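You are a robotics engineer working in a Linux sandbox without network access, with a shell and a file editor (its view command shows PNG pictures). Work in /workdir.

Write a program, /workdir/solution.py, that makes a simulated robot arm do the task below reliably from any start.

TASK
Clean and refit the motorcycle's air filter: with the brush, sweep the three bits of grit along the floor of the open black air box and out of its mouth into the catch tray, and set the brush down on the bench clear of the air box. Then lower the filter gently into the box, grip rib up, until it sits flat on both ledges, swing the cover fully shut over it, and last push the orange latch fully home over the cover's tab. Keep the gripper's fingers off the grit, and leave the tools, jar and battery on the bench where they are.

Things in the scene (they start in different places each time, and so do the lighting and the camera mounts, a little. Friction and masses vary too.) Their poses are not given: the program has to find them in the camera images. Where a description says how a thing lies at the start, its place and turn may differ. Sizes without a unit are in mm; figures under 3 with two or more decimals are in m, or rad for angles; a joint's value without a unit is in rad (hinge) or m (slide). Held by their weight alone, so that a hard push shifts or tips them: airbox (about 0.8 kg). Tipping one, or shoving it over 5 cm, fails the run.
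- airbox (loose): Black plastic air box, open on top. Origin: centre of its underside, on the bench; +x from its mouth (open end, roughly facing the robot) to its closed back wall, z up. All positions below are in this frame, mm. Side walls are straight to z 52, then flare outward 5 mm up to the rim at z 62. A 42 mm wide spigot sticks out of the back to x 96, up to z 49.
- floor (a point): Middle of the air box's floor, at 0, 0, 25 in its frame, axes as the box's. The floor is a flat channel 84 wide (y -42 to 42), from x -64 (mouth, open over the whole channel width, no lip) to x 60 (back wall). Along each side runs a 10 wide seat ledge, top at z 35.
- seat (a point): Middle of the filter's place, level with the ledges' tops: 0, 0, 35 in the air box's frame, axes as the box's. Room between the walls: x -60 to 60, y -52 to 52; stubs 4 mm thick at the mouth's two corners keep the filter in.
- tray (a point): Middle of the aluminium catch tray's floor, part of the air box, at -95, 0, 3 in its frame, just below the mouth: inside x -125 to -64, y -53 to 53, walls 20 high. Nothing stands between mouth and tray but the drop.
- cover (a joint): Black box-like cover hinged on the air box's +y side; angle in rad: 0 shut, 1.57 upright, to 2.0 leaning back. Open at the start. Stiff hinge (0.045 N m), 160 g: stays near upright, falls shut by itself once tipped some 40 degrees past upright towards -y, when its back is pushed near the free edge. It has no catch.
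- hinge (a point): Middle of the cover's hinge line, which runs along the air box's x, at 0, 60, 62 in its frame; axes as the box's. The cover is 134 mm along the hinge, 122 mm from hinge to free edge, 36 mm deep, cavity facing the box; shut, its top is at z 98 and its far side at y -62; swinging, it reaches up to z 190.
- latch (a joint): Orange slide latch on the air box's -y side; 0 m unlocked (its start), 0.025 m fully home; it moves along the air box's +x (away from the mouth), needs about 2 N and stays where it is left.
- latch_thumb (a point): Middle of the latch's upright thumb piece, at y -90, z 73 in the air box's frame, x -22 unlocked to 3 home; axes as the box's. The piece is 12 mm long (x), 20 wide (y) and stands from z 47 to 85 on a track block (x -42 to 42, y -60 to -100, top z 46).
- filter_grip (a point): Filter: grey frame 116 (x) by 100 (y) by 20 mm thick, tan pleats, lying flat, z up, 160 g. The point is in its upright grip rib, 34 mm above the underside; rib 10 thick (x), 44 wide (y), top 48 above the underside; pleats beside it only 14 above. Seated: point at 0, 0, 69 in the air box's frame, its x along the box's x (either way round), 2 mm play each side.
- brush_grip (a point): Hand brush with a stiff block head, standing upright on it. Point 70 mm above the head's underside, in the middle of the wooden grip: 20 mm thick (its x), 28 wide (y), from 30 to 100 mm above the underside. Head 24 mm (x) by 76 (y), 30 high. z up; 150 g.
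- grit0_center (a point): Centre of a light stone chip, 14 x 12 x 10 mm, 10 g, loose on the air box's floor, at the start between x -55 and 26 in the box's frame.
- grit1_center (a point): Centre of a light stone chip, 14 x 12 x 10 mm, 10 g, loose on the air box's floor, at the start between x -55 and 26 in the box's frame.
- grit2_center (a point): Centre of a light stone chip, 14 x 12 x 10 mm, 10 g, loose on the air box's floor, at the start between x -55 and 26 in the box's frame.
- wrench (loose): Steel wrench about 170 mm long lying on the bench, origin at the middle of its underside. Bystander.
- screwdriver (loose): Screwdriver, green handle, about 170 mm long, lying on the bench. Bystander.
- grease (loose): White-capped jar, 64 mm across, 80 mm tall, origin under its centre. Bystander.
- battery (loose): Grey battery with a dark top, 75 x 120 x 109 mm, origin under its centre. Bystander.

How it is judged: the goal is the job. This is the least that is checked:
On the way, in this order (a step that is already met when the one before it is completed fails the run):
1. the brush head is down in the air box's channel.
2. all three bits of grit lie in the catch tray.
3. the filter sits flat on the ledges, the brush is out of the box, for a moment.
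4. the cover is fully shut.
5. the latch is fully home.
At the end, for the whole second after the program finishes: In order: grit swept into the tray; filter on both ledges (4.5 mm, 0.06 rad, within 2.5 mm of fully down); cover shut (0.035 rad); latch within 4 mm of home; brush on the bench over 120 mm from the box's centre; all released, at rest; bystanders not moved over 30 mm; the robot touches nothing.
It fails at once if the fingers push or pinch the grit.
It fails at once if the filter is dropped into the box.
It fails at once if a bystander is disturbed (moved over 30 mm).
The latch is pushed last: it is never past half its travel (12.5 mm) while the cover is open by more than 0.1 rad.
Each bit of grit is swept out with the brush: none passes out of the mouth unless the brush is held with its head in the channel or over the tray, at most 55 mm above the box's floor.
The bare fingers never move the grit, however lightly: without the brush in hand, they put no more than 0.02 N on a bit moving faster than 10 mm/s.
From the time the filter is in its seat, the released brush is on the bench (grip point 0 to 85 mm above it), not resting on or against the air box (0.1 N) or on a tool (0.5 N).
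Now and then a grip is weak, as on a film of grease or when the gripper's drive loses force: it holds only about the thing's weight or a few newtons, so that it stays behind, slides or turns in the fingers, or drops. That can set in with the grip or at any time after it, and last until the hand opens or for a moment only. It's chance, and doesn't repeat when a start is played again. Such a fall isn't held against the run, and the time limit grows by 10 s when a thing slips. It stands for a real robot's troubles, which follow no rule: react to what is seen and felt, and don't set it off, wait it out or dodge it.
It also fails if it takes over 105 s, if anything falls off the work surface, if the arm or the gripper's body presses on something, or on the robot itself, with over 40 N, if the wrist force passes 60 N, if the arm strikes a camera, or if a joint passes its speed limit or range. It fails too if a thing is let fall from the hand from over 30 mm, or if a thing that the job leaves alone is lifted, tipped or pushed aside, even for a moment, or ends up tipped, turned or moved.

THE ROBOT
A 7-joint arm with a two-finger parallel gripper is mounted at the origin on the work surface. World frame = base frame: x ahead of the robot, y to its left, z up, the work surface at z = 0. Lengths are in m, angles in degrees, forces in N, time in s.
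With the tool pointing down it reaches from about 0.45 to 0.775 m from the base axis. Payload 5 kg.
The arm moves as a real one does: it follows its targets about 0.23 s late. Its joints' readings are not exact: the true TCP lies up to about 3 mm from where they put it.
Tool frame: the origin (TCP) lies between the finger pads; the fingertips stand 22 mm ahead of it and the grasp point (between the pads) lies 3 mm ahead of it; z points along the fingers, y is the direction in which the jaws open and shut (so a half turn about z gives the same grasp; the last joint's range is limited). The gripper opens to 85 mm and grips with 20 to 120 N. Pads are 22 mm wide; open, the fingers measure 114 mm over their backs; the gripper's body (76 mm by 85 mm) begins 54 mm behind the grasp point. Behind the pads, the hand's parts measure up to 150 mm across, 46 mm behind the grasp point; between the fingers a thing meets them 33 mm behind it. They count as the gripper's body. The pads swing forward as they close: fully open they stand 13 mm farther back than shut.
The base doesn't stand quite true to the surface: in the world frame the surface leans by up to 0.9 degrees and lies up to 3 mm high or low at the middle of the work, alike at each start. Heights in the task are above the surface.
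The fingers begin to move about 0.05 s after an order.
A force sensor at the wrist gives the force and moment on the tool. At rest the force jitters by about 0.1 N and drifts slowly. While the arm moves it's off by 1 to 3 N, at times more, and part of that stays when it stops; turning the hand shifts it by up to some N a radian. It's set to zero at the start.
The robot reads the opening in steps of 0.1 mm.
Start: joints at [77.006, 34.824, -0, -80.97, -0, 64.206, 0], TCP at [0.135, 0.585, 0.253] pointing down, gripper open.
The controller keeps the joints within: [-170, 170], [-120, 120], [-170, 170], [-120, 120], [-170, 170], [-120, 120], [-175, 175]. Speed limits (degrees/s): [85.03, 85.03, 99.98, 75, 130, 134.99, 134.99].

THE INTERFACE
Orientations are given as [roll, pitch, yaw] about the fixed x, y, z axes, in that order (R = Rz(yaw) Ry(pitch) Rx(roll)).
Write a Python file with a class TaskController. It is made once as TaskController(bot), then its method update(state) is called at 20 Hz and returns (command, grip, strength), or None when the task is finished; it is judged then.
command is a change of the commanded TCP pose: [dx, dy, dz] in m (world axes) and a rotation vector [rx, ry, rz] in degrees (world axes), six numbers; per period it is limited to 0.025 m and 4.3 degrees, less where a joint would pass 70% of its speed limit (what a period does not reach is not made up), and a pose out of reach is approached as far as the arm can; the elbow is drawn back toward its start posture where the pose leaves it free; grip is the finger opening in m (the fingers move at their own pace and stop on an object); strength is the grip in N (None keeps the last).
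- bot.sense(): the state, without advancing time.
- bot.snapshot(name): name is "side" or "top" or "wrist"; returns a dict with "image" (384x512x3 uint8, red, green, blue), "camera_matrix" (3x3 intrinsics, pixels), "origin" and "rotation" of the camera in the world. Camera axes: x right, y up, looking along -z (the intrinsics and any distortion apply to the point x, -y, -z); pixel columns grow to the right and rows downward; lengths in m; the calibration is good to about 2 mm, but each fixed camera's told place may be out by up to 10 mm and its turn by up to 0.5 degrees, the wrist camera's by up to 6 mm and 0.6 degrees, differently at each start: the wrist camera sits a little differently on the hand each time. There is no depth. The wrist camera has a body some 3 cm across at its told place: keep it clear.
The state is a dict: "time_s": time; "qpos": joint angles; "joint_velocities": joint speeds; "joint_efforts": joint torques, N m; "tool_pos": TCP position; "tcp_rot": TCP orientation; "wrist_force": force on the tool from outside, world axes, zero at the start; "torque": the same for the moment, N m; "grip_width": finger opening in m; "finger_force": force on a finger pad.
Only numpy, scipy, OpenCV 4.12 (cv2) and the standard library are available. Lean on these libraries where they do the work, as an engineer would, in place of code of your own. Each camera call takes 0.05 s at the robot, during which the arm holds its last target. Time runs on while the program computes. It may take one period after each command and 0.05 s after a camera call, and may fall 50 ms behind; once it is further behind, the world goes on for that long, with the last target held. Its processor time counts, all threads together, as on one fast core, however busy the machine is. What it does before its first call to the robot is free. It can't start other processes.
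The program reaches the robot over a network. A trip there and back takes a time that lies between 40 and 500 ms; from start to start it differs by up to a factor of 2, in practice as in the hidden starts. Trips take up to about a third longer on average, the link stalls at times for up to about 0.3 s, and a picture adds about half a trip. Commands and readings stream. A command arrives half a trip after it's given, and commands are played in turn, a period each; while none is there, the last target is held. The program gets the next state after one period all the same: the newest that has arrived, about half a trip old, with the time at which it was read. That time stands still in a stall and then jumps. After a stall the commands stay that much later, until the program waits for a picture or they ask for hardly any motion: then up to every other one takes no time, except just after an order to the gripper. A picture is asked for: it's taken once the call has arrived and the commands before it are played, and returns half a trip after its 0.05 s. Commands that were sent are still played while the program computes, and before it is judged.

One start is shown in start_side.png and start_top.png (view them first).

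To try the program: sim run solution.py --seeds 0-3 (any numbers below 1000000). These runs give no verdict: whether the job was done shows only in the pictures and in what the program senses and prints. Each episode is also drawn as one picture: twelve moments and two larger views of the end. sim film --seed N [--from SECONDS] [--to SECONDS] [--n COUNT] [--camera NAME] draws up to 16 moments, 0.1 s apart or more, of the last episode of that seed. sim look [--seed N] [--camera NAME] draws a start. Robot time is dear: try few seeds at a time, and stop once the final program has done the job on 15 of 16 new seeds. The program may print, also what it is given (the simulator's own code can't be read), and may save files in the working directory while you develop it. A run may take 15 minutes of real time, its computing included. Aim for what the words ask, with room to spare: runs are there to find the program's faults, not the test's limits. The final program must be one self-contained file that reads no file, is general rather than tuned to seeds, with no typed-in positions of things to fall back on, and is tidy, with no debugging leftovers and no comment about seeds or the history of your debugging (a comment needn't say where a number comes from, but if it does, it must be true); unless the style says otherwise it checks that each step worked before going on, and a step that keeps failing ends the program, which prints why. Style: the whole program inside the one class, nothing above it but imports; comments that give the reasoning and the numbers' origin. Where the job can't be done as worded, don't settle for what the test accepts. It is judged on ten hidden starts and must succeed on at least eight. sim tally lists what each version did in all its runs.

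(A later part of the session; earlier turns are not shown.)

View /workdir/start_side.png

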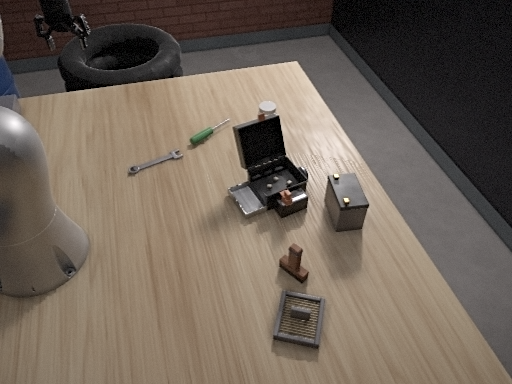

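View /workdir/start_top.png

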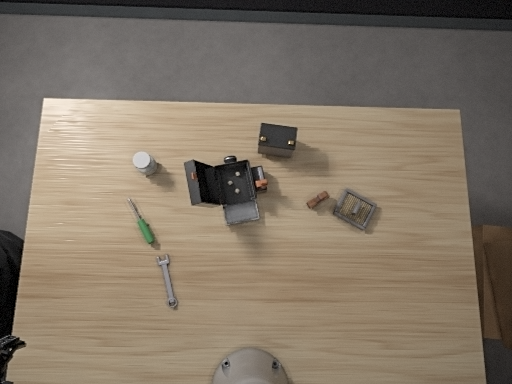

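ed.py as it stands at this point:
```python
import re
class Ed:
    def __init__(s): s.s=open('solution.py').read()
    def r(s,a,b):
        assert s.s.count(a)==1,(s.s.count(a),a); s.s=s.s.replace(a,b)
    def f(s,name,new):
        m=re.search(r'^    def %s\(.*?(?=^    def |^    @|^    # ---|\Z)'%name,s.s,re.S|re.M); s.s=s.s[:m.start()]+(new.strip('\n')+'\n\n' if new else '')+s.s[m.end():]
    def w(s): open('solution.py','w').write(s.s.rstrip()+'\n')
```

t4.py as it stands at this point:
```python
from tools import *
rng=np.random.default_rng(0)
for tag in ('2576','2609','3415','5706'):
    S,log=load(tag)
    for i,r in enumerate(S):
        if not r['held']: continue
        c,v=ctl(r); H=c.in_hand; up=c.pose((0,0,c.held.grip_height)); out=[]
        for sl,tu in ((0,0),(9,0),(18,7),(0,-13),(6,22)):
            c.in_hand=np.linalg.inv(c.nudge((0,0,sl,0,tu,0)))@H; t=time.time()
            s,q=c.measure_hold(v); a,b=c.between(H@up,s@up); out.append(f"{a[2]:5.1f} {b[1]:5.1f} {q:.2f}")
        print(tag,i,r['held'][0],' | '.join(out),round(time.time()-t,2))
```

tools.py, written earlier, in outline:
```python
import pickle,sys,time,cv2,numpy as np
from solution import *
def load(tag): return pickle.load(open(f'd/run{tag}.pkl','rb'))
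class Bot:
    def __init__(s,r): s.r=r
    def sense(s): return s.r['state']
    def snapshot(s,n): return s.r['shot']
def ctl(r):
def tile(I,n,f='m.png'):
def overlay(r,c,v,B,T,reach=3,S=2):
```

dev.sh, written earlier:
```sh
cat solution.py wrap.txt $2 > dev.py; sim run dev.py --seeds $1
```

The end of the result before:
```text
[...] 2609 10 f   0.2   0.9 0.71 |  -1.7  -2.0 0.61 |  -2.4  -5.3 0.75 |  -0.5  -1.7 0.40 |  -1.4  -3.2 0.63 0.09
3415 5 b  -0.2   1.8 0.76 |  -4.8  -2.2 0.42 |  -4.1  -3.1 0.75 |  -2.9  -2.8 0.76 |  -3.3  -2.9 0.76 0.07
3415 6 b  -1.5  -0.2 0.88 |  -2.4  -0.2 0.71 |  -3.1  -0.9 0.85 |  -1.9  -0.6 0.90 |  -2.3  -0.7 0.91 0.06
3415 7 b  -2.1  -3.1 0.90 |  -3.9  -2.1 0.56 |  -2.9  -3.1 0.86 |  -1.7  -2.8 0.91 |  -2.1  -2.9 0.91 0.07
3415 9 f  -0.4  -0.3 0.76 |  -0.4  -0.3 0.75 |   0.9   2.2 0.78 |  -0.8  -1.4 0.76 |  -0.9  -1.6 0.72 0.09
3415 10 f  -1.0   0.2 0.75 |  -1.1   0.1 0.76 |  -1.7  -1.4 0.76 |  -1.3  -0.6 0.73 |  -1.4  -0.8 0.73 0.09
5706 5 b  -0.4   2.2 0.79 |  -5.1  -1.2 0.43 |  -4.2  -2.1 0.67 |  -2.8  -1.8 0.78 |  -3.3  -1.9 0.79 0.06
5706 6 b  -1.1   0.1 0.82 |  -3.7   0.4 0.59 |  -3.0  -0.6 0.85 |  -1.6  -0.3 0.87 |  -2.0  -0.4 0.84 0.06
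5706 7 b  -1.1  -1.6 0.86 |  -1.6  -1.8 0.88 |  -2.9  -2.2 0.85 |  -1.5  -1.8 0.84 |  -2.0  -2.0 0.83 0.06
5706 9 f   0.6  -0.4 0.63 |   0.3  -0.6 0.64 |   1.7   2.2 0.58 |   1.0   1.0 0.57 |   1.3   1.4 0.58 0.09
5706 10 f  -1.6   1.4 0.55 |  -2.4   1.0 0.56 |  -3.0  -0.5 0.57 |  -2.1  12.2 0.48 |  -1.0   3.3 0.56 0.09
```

```bash
cd /workdir; python3 - <<'E'
from ed import *
e=Ed()
e.f('measure_hold','''
    def measure_hold(self, view):
        """The held thing's pose in the tool frame, with the fit's quality.

        Between flat pads it can only slide out and turn about the line of the jaws.
        """
        thing = self.held
        corners, support = self.corners(thing.blocks), self.evidence(view, thing)
        guesses = [view.tcp @ self.nudge((0, 0, slide, 0, turn, 0)) @ self.in_hand
                   for slide in range(-8, 37, 4) for turn in range(-30, 31, 5)]
        guesses.sort(key=lambda T: -support(self.apply(T, corners)))
        fits = [self.fit([view], thing.blocks, T, (0.3, 0.3, 3, 1, 0.1, 0.3), thing.grip_height)
                for T in (view.tcp @ self.in_hand, *guesses[:4])]
        merit = [max(support(self.apply(T, corners)), 0) * (1 + quality) for T, quality in fits]
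        merit[0] *= 1.12    # a slip is rare: it has to fit clearly better
        T, quality = fits[np.argmax(merit)]
        return np.linalg.inv(view.tcp) @ T, quality
''')
e.f('lower','''
    def lower(self, rest):
        """Lower the held thing until it is felt to land, which is expected at TCP pose `rest`.

        The arm is stiff and answers a touch late: landings measured up to 11 N for each mm/s.
        So it creeps at 2 mm/s through the heights where the landing may come.
        """
        yield from self.settle()
        yield from self.feel((self.pose((0, 0, self.doubt)) @ rest, 20),
                             (self.pose((0, 0, -self.doubt - 2)) @ rest, 2), limit=2.2)
''')
e.r("        self.in_hand = None\n","        self.in_hand = None\n        self.doubt = None           # how far its height in the fingers may be off\n")
e.r("self.in_hand = seen\n","self.in_hand, self.doubt = seen, 8\n")
e.r("@ T, False\n","@ T, False\n        self.doubt = 3.5 if T[2, 2] > 0.999 else 7\n")
e.r("z > 42","z > 45")
e.w()
E
python3 t4.py | cut -c1-100
cat > fault.sh <<'E'
# usage: fault.sh seed "[(thing, seconds after grasp, ticks open), ...]"
cat > f.txt <<F
    FAULTS=$2
    since=None; left=0
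    def fault(s, r):
        t=s.state['time_s']
        if not s.held: s.since=None
        elif s.since is None: s.since=t
        if s.held and s.FAULTS and s.held.name==s.FAULTS[0][0] and t-s.since>s.FAULTS[0][1]:
            s.left=s.FAULTS.pop(0)[2]; s.w=s.state['grip_width']+(.004 if s.left>2 else .001); s.say('INJECT')
        if s.left: s.left-=1; return r[0],s.w,r[2]
        return r
F
sh dev.sh $1 f.txt
E
sh fault.sh 2 "[('filter',2.6,8)]"; sh fault.sh 4 "[('brush',2.4,8)]"
```

```text
2576 5 b   3.7   0.3 0.81 |   3.7   0.3 0.83 |   2.4  -0.2 0.84 |   3.7   0.1 0.81 |   3.2  -0.0 0.8
2576 6 b   0.1   0.6 0.86 |   0.0   0.5 0.86 |   1.5   1.2 0.88 |  -0.0   0.2 0.86 |  -0.5   0.1 0.8
2576 7 b   0.1   0.5 0.84 |  -1.2   0.6 0.66 |  -1.1  -0.0 0.89 |   0.2   0.3 0.89 |  -0.3   0.2 0.8
2576 8 b  -0.0   0.7 0.82 |  -0.3   0.6 0.84 |   1.9   1.5 0.86 |  -0.1   0.4 0.86 |  -0.6   0.2 0.8
2576 9 b   1.0   2.3 0.81 |  -0.3   0.4 0.89 |  -1.1  -0.0 0.87 |   0.1   0.3 0.89 |  -0.3   0.2 0.8
2576 11 f  -0.7  -0.9 0.53 |  -2.6  -0.9 0.45 |  -6.3  -5.2 0.46 |  -1.0  -2.1 0.52 |  -1.1  -2.3 0.
2576 12 f  -1.2   1.0 0.60 |  -3.2  -1.4 0.51 |  -2.1  -0.9 0.67 |  -0.7   2.9 0.61 |  -1.8  -0.4 0.
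2609 5 b  -2.2   1.6 0.78 |  -2.8   1.4 0.73 |  -5.9  -2.5 0.67 |  -4.6  -2.2 0.73 |  -5.0  -2.3 0.7
2609 6 b  -1.4  -0.3 0.85 |  -3.8  -0.0 0.66 |  -3.2  -1.0 0.87 |  -1.9  -0.6 0.85 |  -2.3  -0.7 0.8
2609 7 b   1.1   1.6 0.89 |  -4.0  -3.4 0.88 |  -2.9  -3.0 0.93 |  -1.6  -2.6 0.92 |  -2.0  -2.7 0.9
2609 9 f   0.9  -1.4 0.54 |  -3.6  -0.8 0.51 |  -0.2  -3.3 0.55 |   0.4  -2.5 0.56 |   0.2  -2.8 0.5
2609 10 f   0.2   0.9 0.71 |  -1.7  -2.0 0.61 |  -2.4  -5.3 0.75 |   0.4   2.6 0.80 |   0.9   3.2 0.
3415 5 b  -0.2   1.8 0.76 |  -4.3  -3.4 0.74 |  -4.1  -3.1 0.75 |  -2.9  -2.7 0.77 |  -3.3  -2.9 0.7
3415 6 b  -1.5  -0.2 0.88 |  -2.4  -0.2 0.71 |   0.9   0.7 0.89 |  -1.9  -0.6 0.90 |  -2.3  -0.7 0.9
3415 7 b  -2.1  -3.1 0.90 |  -3.3  -3.4 0.84 |  -2.9  -3.1 0.86 |  -1.7  -2.8 0.91 |  -2.1  -2.9 0.9
3415 9 f  -0.4  -0.3 0.76 |   0.9   2.8 0.78 |   0.9   2.2 0.78 |  -0.8  -1.4 0.76 |   0.4   1.6 0.7
3415 10 f  -1.0   0.2 0.75 |  -1.1   0.1 0.76 |  -1.7  -1.4 0.76 |  -0.5   1.6 0.75 |  -0.4   1.8 0.
5706 5 b  -0.4   2.2 0.79 |   2.2   3.2 0.82 |   1.5   2.9 0.80 |  -2.8  -1.8 0.78 |  -3.3  -1.9 0.7
5706 6 b  -1.1   0.1 0.82 |  -1.4   0.0 0.85 |  -3.0  -0.6 0.85 |  -1.6  -0.4 0.87 |  -2.0  -0.4 0.8
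5706 7 b  -1.1  -1.6 0.86 |  -1.6  -1.8 0.88 |  -2.9  -2.2 0.85 |  -1.5  -1.8 0.84 |  -1.9  -1.9 0.8
5706 9 f   0.6  -0.4 0.63 |   0.3  -0.6 0.64 |  -0.2  -2.3 0.67 |   0.2  -1.5 0.63 |   0.1  -1.7 0.6
5706 10 f  -1.6   1.4 0.55 |  -2.4   1.0 0.56 |  -3.0  -0.5 0.57 |  -2.1  12.2 0.48 |  -2.5  -0.0 0.
seed 2: ran (104.79 s, 2.87 s of it while the program computed)
  peaks (forces smoothed over 0.04 s; joint_speed as a share of its limit): {'wrist_N': 20.58, 'joint_speed': 0.69}
  printed:
    [  8.2 s] air box at (613.5, 11.1, 1.4), yaw -14.3, tilt 1, 84% of its edges fit; grit at x [-17, 29, -39]
    [ 11.0 s] brush at (420.0, -389.1, 5.4), yaw 21.1, tilt 1, 79% of its edges fit
    [ 14.5 s] the brush slid 8 mm and turned 0 degrees
    [ 22.1 s] clean: put it back to take a new grip
    [ 23.3 s] brush at (419.1, -388.6, 5.4), yaw 21.6, tilt 1, 83% of its edges fit
    [ 30.7 s] drawing the last bit off the back wall, brush leaning 35 degrees
    [ 44.0 s] brush down at x 47.5, z 24.5 (floor 25)
    [ 48.2 s] grit: 0 on the floor, 3.1 bits' worth in the tray
    [ 56.2 s] brush at (464.2, -160.4, 5.3), yaw -8.0, tilt 1, 87% of its edges fit
    [ 58.0 s] filter at (553.7, -303.4, 2.4), yaw 38.0, tilt 0, 86% of its edges fit
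    [ 63.4 s] INJECT
    [ 64.1 s] fit_filter: the filter slipped out of the fingers
    [ 68.6 s] filter at (785.5, -82.3, 90.0), yaw 88.6, tilt 33, 47% of its edges fit
    [ 79.8 s] fit_filter: the arm does not reach its target
    [ 87.5 s] filter at (785.2, -81.8, 89.2), yaw 89.1, tilt 33, 46% of its edges fit
    [ 98.8 s] fit_filter: the arm does not reach its target
    log 2576
seed 2 drawn, picture: /workdir/pics/film_8_2.png
1 run
seed 4: ran (50.38 s, 2.47 s of it while the program computed)
  peaks (forces smoothed over 0.04 s; joint_speed as a share of its limit): {'wrist_N': 17.24, 'joint_speed': 0.57}
  printed:
    [  7.7 s] air box at (552.5, 118.0, -0.7), yaw -14.6, tilt 0, 84% of its edges fit; grit at x [-39, -12, 25]
    [ 10.6 s] brush at (596.8, -378.7, 0.7), yaw 107.0, tilt 0, 79% of its edges fit
    [ 15.5 s] INJECT
    [ 16.2 s] clean: the brush slipped out of the fingers
    [ 20.2 s] brush at (611.7, 39.0, 22.4), yaw -10.2, tilt 87, 22% of its edges fit
    [ 20.2 s] clean: cannot make out the brush
    [ 24.9 s] brush at (590.9, -56.2, 2.2), yaw -7.2, tilt 80, 58% of its edges fit
    [ 33.8 s] clean: the fingers missed the brush
    [ 37.7 s] the air box has moved 1.7 mm
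    [ 40.6 s] brush at (590.6, -56.5, 3.0), yaw -4.9, tilt 80, 51% of its edges fit
    [ 49.0 s] clean: the fingers missed the brush
    [ 49.0 s] giving up: clean failed 4 times
    log 2609
seed 4 drawn, picture: /workdir/pics/film_9_4.png
1 run
```

```bash
cd /workdir; cp d/run2576.pkl d/runA.pkl; cp d/run2609.pkl d/runB.pkl; python3 -c "
from tools import *
A,la=load('A');B,lb=load('B')
print([(i,round(r['state']['time_s'])) for i,r in enumerate(A)],[(i,round(r['state']['time_s'])) for i,r in enumerate(B)])
tile([r['shot']['image'][...,::-1] for r in [A[i] for i in (5,7,8,13,14,15)]+B[6:12]],3); plot(la,10,50)"
```

View /workdir/m.png

View /workdir/p.png

```text
[(0, 0), (1, 4), (2, 6), (3, 8), (4, 11), (5, 14), (6, 23), (7, 27), (8, 30), (9, 48), (10, 56), (11, 58), (12, 62), (13, 66), (14, 68), (15, 69), (16, 85), (17, 86), (18, 87), (19, 103)] [(0, 0), (1, 3), (2, 5), (3, 8), (4, 11), (5, 14), (6, 18), (7, 19), (8, 20), (9, 22), (10, 24), (11, 25), (12, 38), (13, 39), (14, 41)]
```

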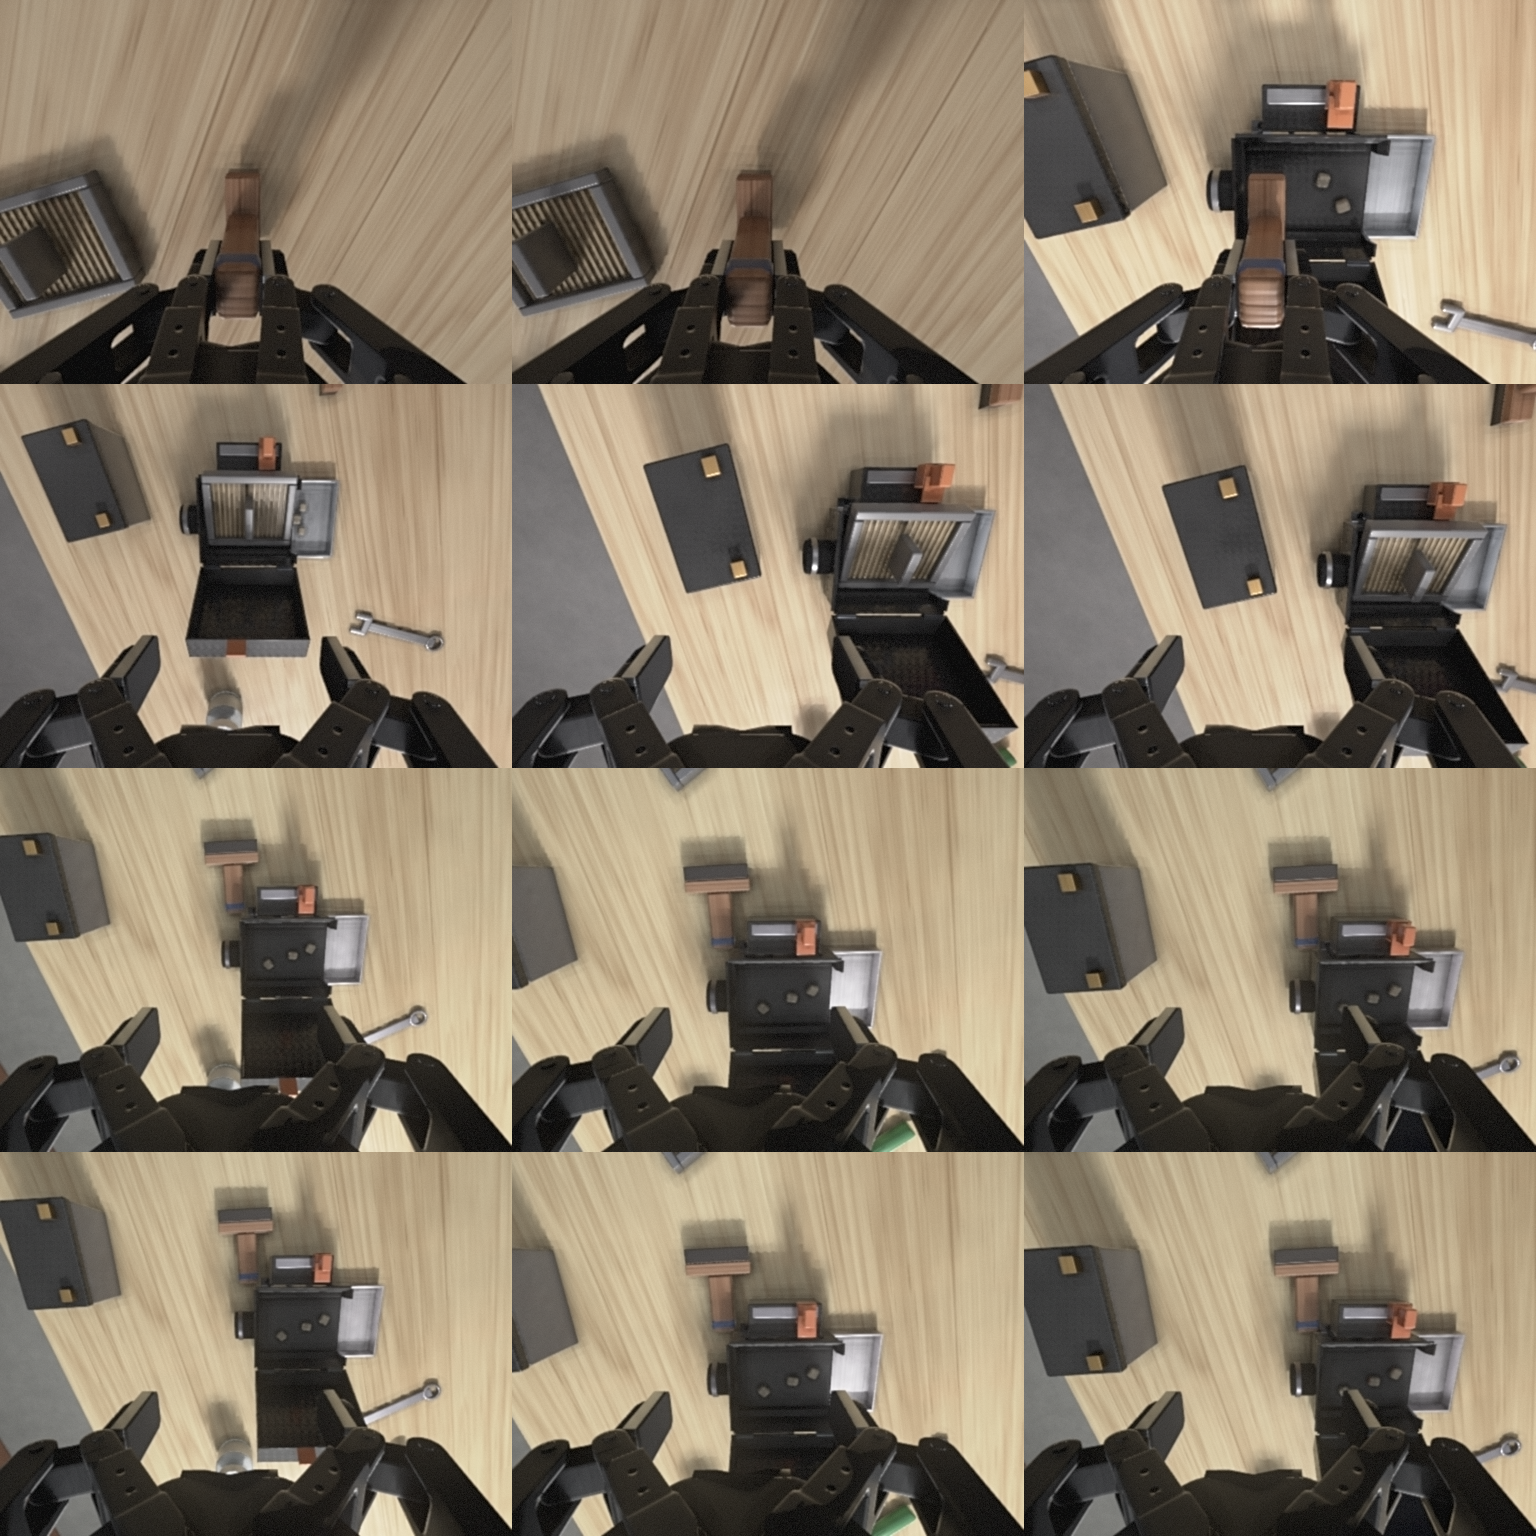

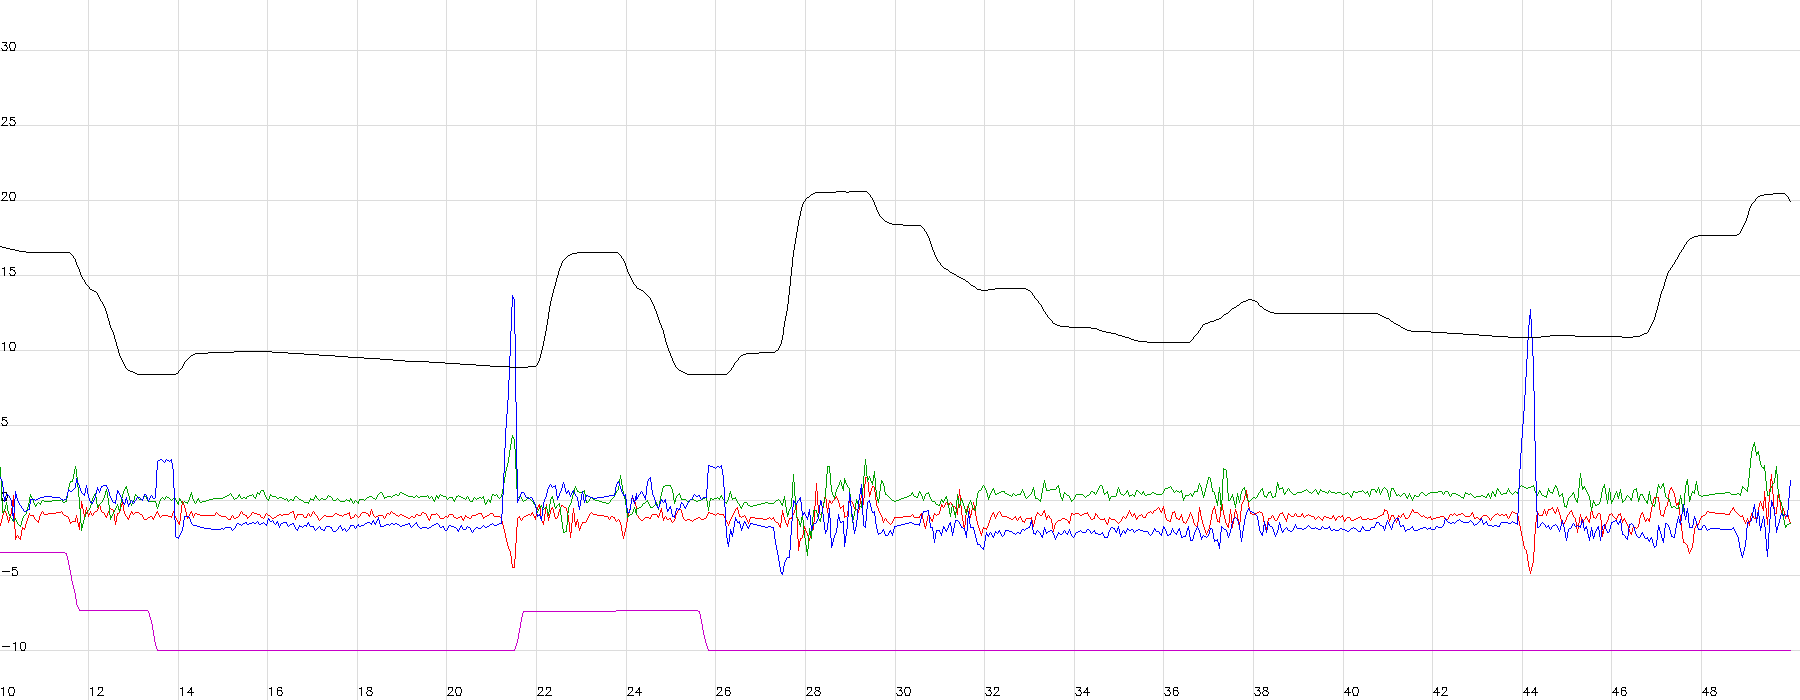

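```bash
cd /workdir; python3 - <<'E'
from ed import *
e=Ed()
e.r("(-0.4, 0.2, 0),","(-0.35, 0.17, 0),")
e.r('''            spot = self.search(view, thing)[1][:3, 3]
''','''            stripes = cv2.GaussianBlur(self.stripes(view), (0, 0), 15)
            spot = self.unproject(view, cv2.minMaxLoc(stripes)[3], 40)
''')
e.r("    def search_box(",'''    def stripes(self, view):
        """1 where a wrist picture is tan and finely striped, as only the filter's pleats are."""
        light = view.looks[..., 0] / self.WEIGHTS[0]
        ripple = cv2.blur(np.abs(light - cv2.blur(light, (7, 7))), (5, 5))
        striped = (ripple > 0.045) & (cv2.blur(view.looks[..., 2], (5, 5)) > -0.07) & (view.hand == 0)
        return np.float32(cv2.morphologyEx(np.uint8(striped), cv2.MORPH_OPEN, np.ones((11, 11))))

    def search_box(''')
e.r('''        look = [block[6] for block in thing.blocks]
''','''        look = [block[6] for block in thing.blocks]
        if thing is self.FILTER:
            gain[..., self.PLEATS] += 0.05 * self.stripes(view)[::2, ::2]
''')
e.f('fit_fallen','''
    def fit_fallen(self, views, thing, spot):
        """Search the ways a thing can lie near a spot; returns its pose and the fit's quality.

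        Resting on the bench leaves only a place and a yaw to find, which is much the surer
        measurement, so any other pose has to explain the pictures clearly better.
        """
        corners, half = self.corners(thing.blocks), thing.grip_height / 2
        evidence = [self.evidence(view, thing) for view in views]
        bench, down = self.bench_at(spot), self.pose((0, 0, -half))

        def pose_of(x):
            # Place of the middle, heading of the lean, lean, and turn about its own z.
            return (self.nudge((*x[:3], 0, 0, x[3])) @ self.nudge((0, 0, 0, 0, x[4], 0))
                    @ self.nudge((0, 0, 0, 0, 0, x[5])) @ down)

        def support(T):
            world = self.apply(T, corners)
            return sum(of_view(world) for of_view in evidence)

        def best_of(bounds, spread, bonus, rounds):
            bounds = [(spot[0] - 35, spot[0] + 35), (spot[1] - 35, spot[1] + 35), *bounds]
            x = differential_evolution(lambda x: -support(pose_of(x)), bounds, popsize=12,
                                       maxiter=rounds, polish=False, rng=0).x
            T, quality = self.fit(views, thing.blocks, pose_of(x), spread, half)
            return bonus * support(T) * (1 + quality), T, quality

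        any_way, most = (-200, 200), 120 if thing is self.BRUSH else 40
        found = [best_of([(bench + half,) * 2, any_way, (0, 0), (0, 0)],
                         (20, 20, 1, 0.1, 0.1, 20), 1.1, 20),
                 best_of([(bench + 10, bench + 100), any_way, (0, most), any_way],
                         (5, 5, 5, 3, 3, 3), 1, 70)]
        if thing is self.BRUSH:    # flat on its side
            found.append(best_of([(bench + 11.5,) * 2, any_way, (90, 90), (0, 0)],
                                 (0.3, 20, 20, 20, 0.1, 0.1), 1.1, 30))
        return max(found, key=lambda result: result[0])[1:]
''')
e.w()
E
cat > t5.py <<'E'
from tools import *
I=[]
for tag,i,n in eval(sys.argv[1]):
    S,log=load(tag); c,v=ctl(S[i]); th=getattr(c,n)
    if n=='BRUSH': spot=c.red_spots(v,40)[0]
    else: spot=c.unproject(v,cv2.minMaxLoc(cv2.GaussianBlur(c.stripes(v),(0,0),15))[3],40)
    im=S[i]['shot']['image'][...,::-1].copy(); im[c.stripes(v)>0,1]=255; I.append(cv2.resize(im,None,fx=2,fy=2))
    V=[ctl(S[i+k])[1] for k in (1,2)]; t=time.time(); T,q=c.fit_fallen(V,th,spot); print(spot,c.describe(T),q,time.time()-t,c.describe(np.linalg.inv(c.box)@T))
    c.lost=True; G,w=c.grasp_for(th,T); print('  grasp',w,G[:3,3],G[:3,2],(np.linalg.inv(T)@G)[:3,2:].T,c.joints(G))
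    I.append(overlay(S[i+1],c,V[0],th.blocks,T))
tile([i[:560,150:850] for i in I],3)
E
python3 t5.py "[('A',13,'FILTER'),('B',6,'BRUSH'),('B',9,'BRUSH')]"
python3 -c "
from tools import *
S,log=load('A')
for st,T,o in log[::2]:
    if 36.3<st['time_s']<39: print(st['time_s'],st['qpos'],st['joint_velocities'].round(),st['tool_pos']*1000-T[:3,3])"
```

View /workdir/m.png

```text
[634.83 -11.39  40.  ] (605.7, -6.6, 44.9), yaw 166.0, tilt 24 0.7867132867132867 0.9146111011505127 (-2.7, -19.2, 43.5), yaw -179.6, tilt 24
  grasp 10 [609.62  10.32  83.09] [-0.09 -0.4  -0.91] [[ 0. -0. -1.]
 [ 0.  0. 42.]] [  10.87   54.37   75.64 -105.08]
[596.98 -14.52  40.  ] (589.0, -57.9, 10.4), yaw -171.7, tilt 79 0.5419354838709678 0.9182124137878418 (79.7, -161.0, 10.4), yaw -156.7, tilt 79
  grasp 20 [602.31  17.39  25.71] [-0.17 -0.97 -0.2 ] [[ 0.  0. -1.]
 [ 0.  0. 78.]] [ 23.68  89.97  43.14 -18.29]
[598.28 -13.42  40.  ] (589.5, -59.5, 16.8), yaw 12.8, tilt 80 0.60625 0.9894664287567139 (80.6, -162.4, 16.7), yaw 27.9, tilt 80
  grasp 28 [594.44  11.57  45.07] [ 0.34 -0.16 -0.92] [[  0.97  -0.    -0.26]
 [-17.39   0.    74.66]] [  6.53  44.74 103.89  73.94]
36.3917 [  25.85   41.94  -23.69 -112.94   -5.41   -4.93  122.2 ] [ 3. -1. -2. -3.  1. -2.  0.] [ 3.65 -0.96 -9.43]
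36.4917 [  26.07   41.86  -23.83 -113.22   -5.34   -5.07  122.23] [ 2. -1. -1. -2.  1. -1.  0.] [  2.    -0.54 -14.11]
36.5917 [  26.21   41.69  -23.92 -113.39   -5.32   -5.04  122.22] [ 1. -3. -1. -1. -0.  1. -0.] [  0.22  -0.1  -14.47]
36.6917 [  26.31   41.26  -24.01 -113.49   -5.37   -4.72  122.17] [ 1. -6. -1. -1. -1.  5. -1.] [ -4.13   1.01 -12.81]
36.7917 [  26.39   40.66  -24.09 -113.57   -5.47   -4.23  122.08] [ 1. -6. -1. -1. -1.  5. -1.] [-10.42   2.63 -10.52]
36.8917 [  26.18   40.12  -23.9  -113.46   -5.65   -3.51  121.95] [-7. -5.  7.  4. -3. 12. -2.] [-16.26   4.18  -9.14]
36.9917 [  24.55   39.52  -22.3  -112.5    -6.23   -1.26  121.53] [-27.  -7.  26.  16.  -8.  34.  -7.] [-20.55   5.44  -9.35]
37.0917 [  20.98   38.9   -18.78 -110.24   -6.96    3.3   120.4 ] [-43.  -5.  43.  29.  -6.  56. -16.] [-22.43   6.16 -10.43]
37.1917 [  16.41   38.63  -14.26 -106.89   -7.17    9.52  118.43] [-46.   0.  45.  37.   1.  67. -23.] [-22.45   6.13 -11.15]
37.2833 [  12.39   38.87  -10.31 -103.28   -6.78   15.83  116.19] [-41.   5.  40.  41.   7.  70. -25.] [-22.03   5.78 -11.17]
37.3917 [  8.47  39.73  -6.55 -98.71  -5.81  23.34 113.51] [-32.  10.  30.  43.  10.  69. -24.] [-20.36   5.07 -10.31]
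37.4917 [  5.72  40.95  -4.01 -94.35  -4.74  30.07 111.27] [-24.  14.  22.  44.  11.  66. -21.] [-17.75   4.3   -8.95]
37.5917 [  3.66  42.48  -2.19 -89.93  -3.68  36.52 109.38] [-18.  17.  15.  44.  10.  63. -17.] [-13.29   3.17  -6.42]
37.6917 [  2.13  44.23  -0.91 -85.53  -2.73  42.64 107.83] [-13.  18.  11.  43.   9.  58. -14.] [-8.6   2.06 -1.67]
37.7917 [  1.05  45.9   -0.06 -81.61  -1.97  47.86 106.67] [-9. 15.  6. 34.  6. 45. -9.] [-4.69  1.13  4.5 ]
37.8833 [  0.45  47.01   0.39 -79.13  -1.51  51.1  106.01] [-5.  9.  3. 20.  4. 26. -5.] [-2.38  0.56  8.45]
37.9917 [  0.11  47.78   0.63 -77.62  -1.21  52.98 105.6 ] [-2.  6.  1.  9.  2. 10. -2.] [-1.59  0.37  8.7 ]
38.0833 [ -0.    48.22   0.7  -77.08  -1.09  53.53 105.44] [-1.  4.  0.  4.  1.  3. -1.] [-3.31  0.83  6.82]
38.1917 [ -0.05  48.63   0.71 -76.82  -1.01  53.61 105.34] [-0.  3.  0.  1.  1. -0. -1.] [-6.55  1.65  3.72]
38.2917 [ -0.06  48.87   0.69 -76.71  -0.96  53.57 105.29] [-0.  2. -0.  1.  0. -0. -0.] [-9.83  2.49  1.53]
38.3917 [ -0.07  49.09   0.67 -76.48  -0.92  53.62 105.24] [-0.  2. -0.  3.  0.  1. -1.] [-11.1    2.84   0.39]
38.4917 [ -0.1   49.36   0.65 -76.03  -0.89  53.82 105.17] [-0.  3. -0.  6.  0.  3. -1.] [-9.53  2.44 -0.09]
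38.5833 [ -0.14  49.67   0.62 -75.45  -0.87  54.09 105.09] [-1.  3. -0.  7.  0.  3. -1.] [-7.01  1.8  -0.26]
38.6917 [ -0.19  50.02   0.59 -74.77  -0.83  54.42 105.  ] [-0.  3. -0.  6.  0.  3. -1.] [-4.01  1.03 -0.34]
38.7917 [ -0.21  50.24   0.56 -74.33  -0.81  54.63 104.94] [-0.  2. -0.  3.  0.  2. -1.] [-2.09  0.53 -0.37]
38.8917 [ -0.22  50.36   0.54 -74.1   -0.78  54.75 104.9 ] [-0.  1. -0.  1.  0.  1. -0.] [-1.12  0.28 -0.38]
38.9917 [ -0.21  50.41   0.51 -74.    -0.76  54.8  104.87] [ 0.  0. -0.  1.  0.  0. -0.] [-0.67  0.2  -0.37]
```

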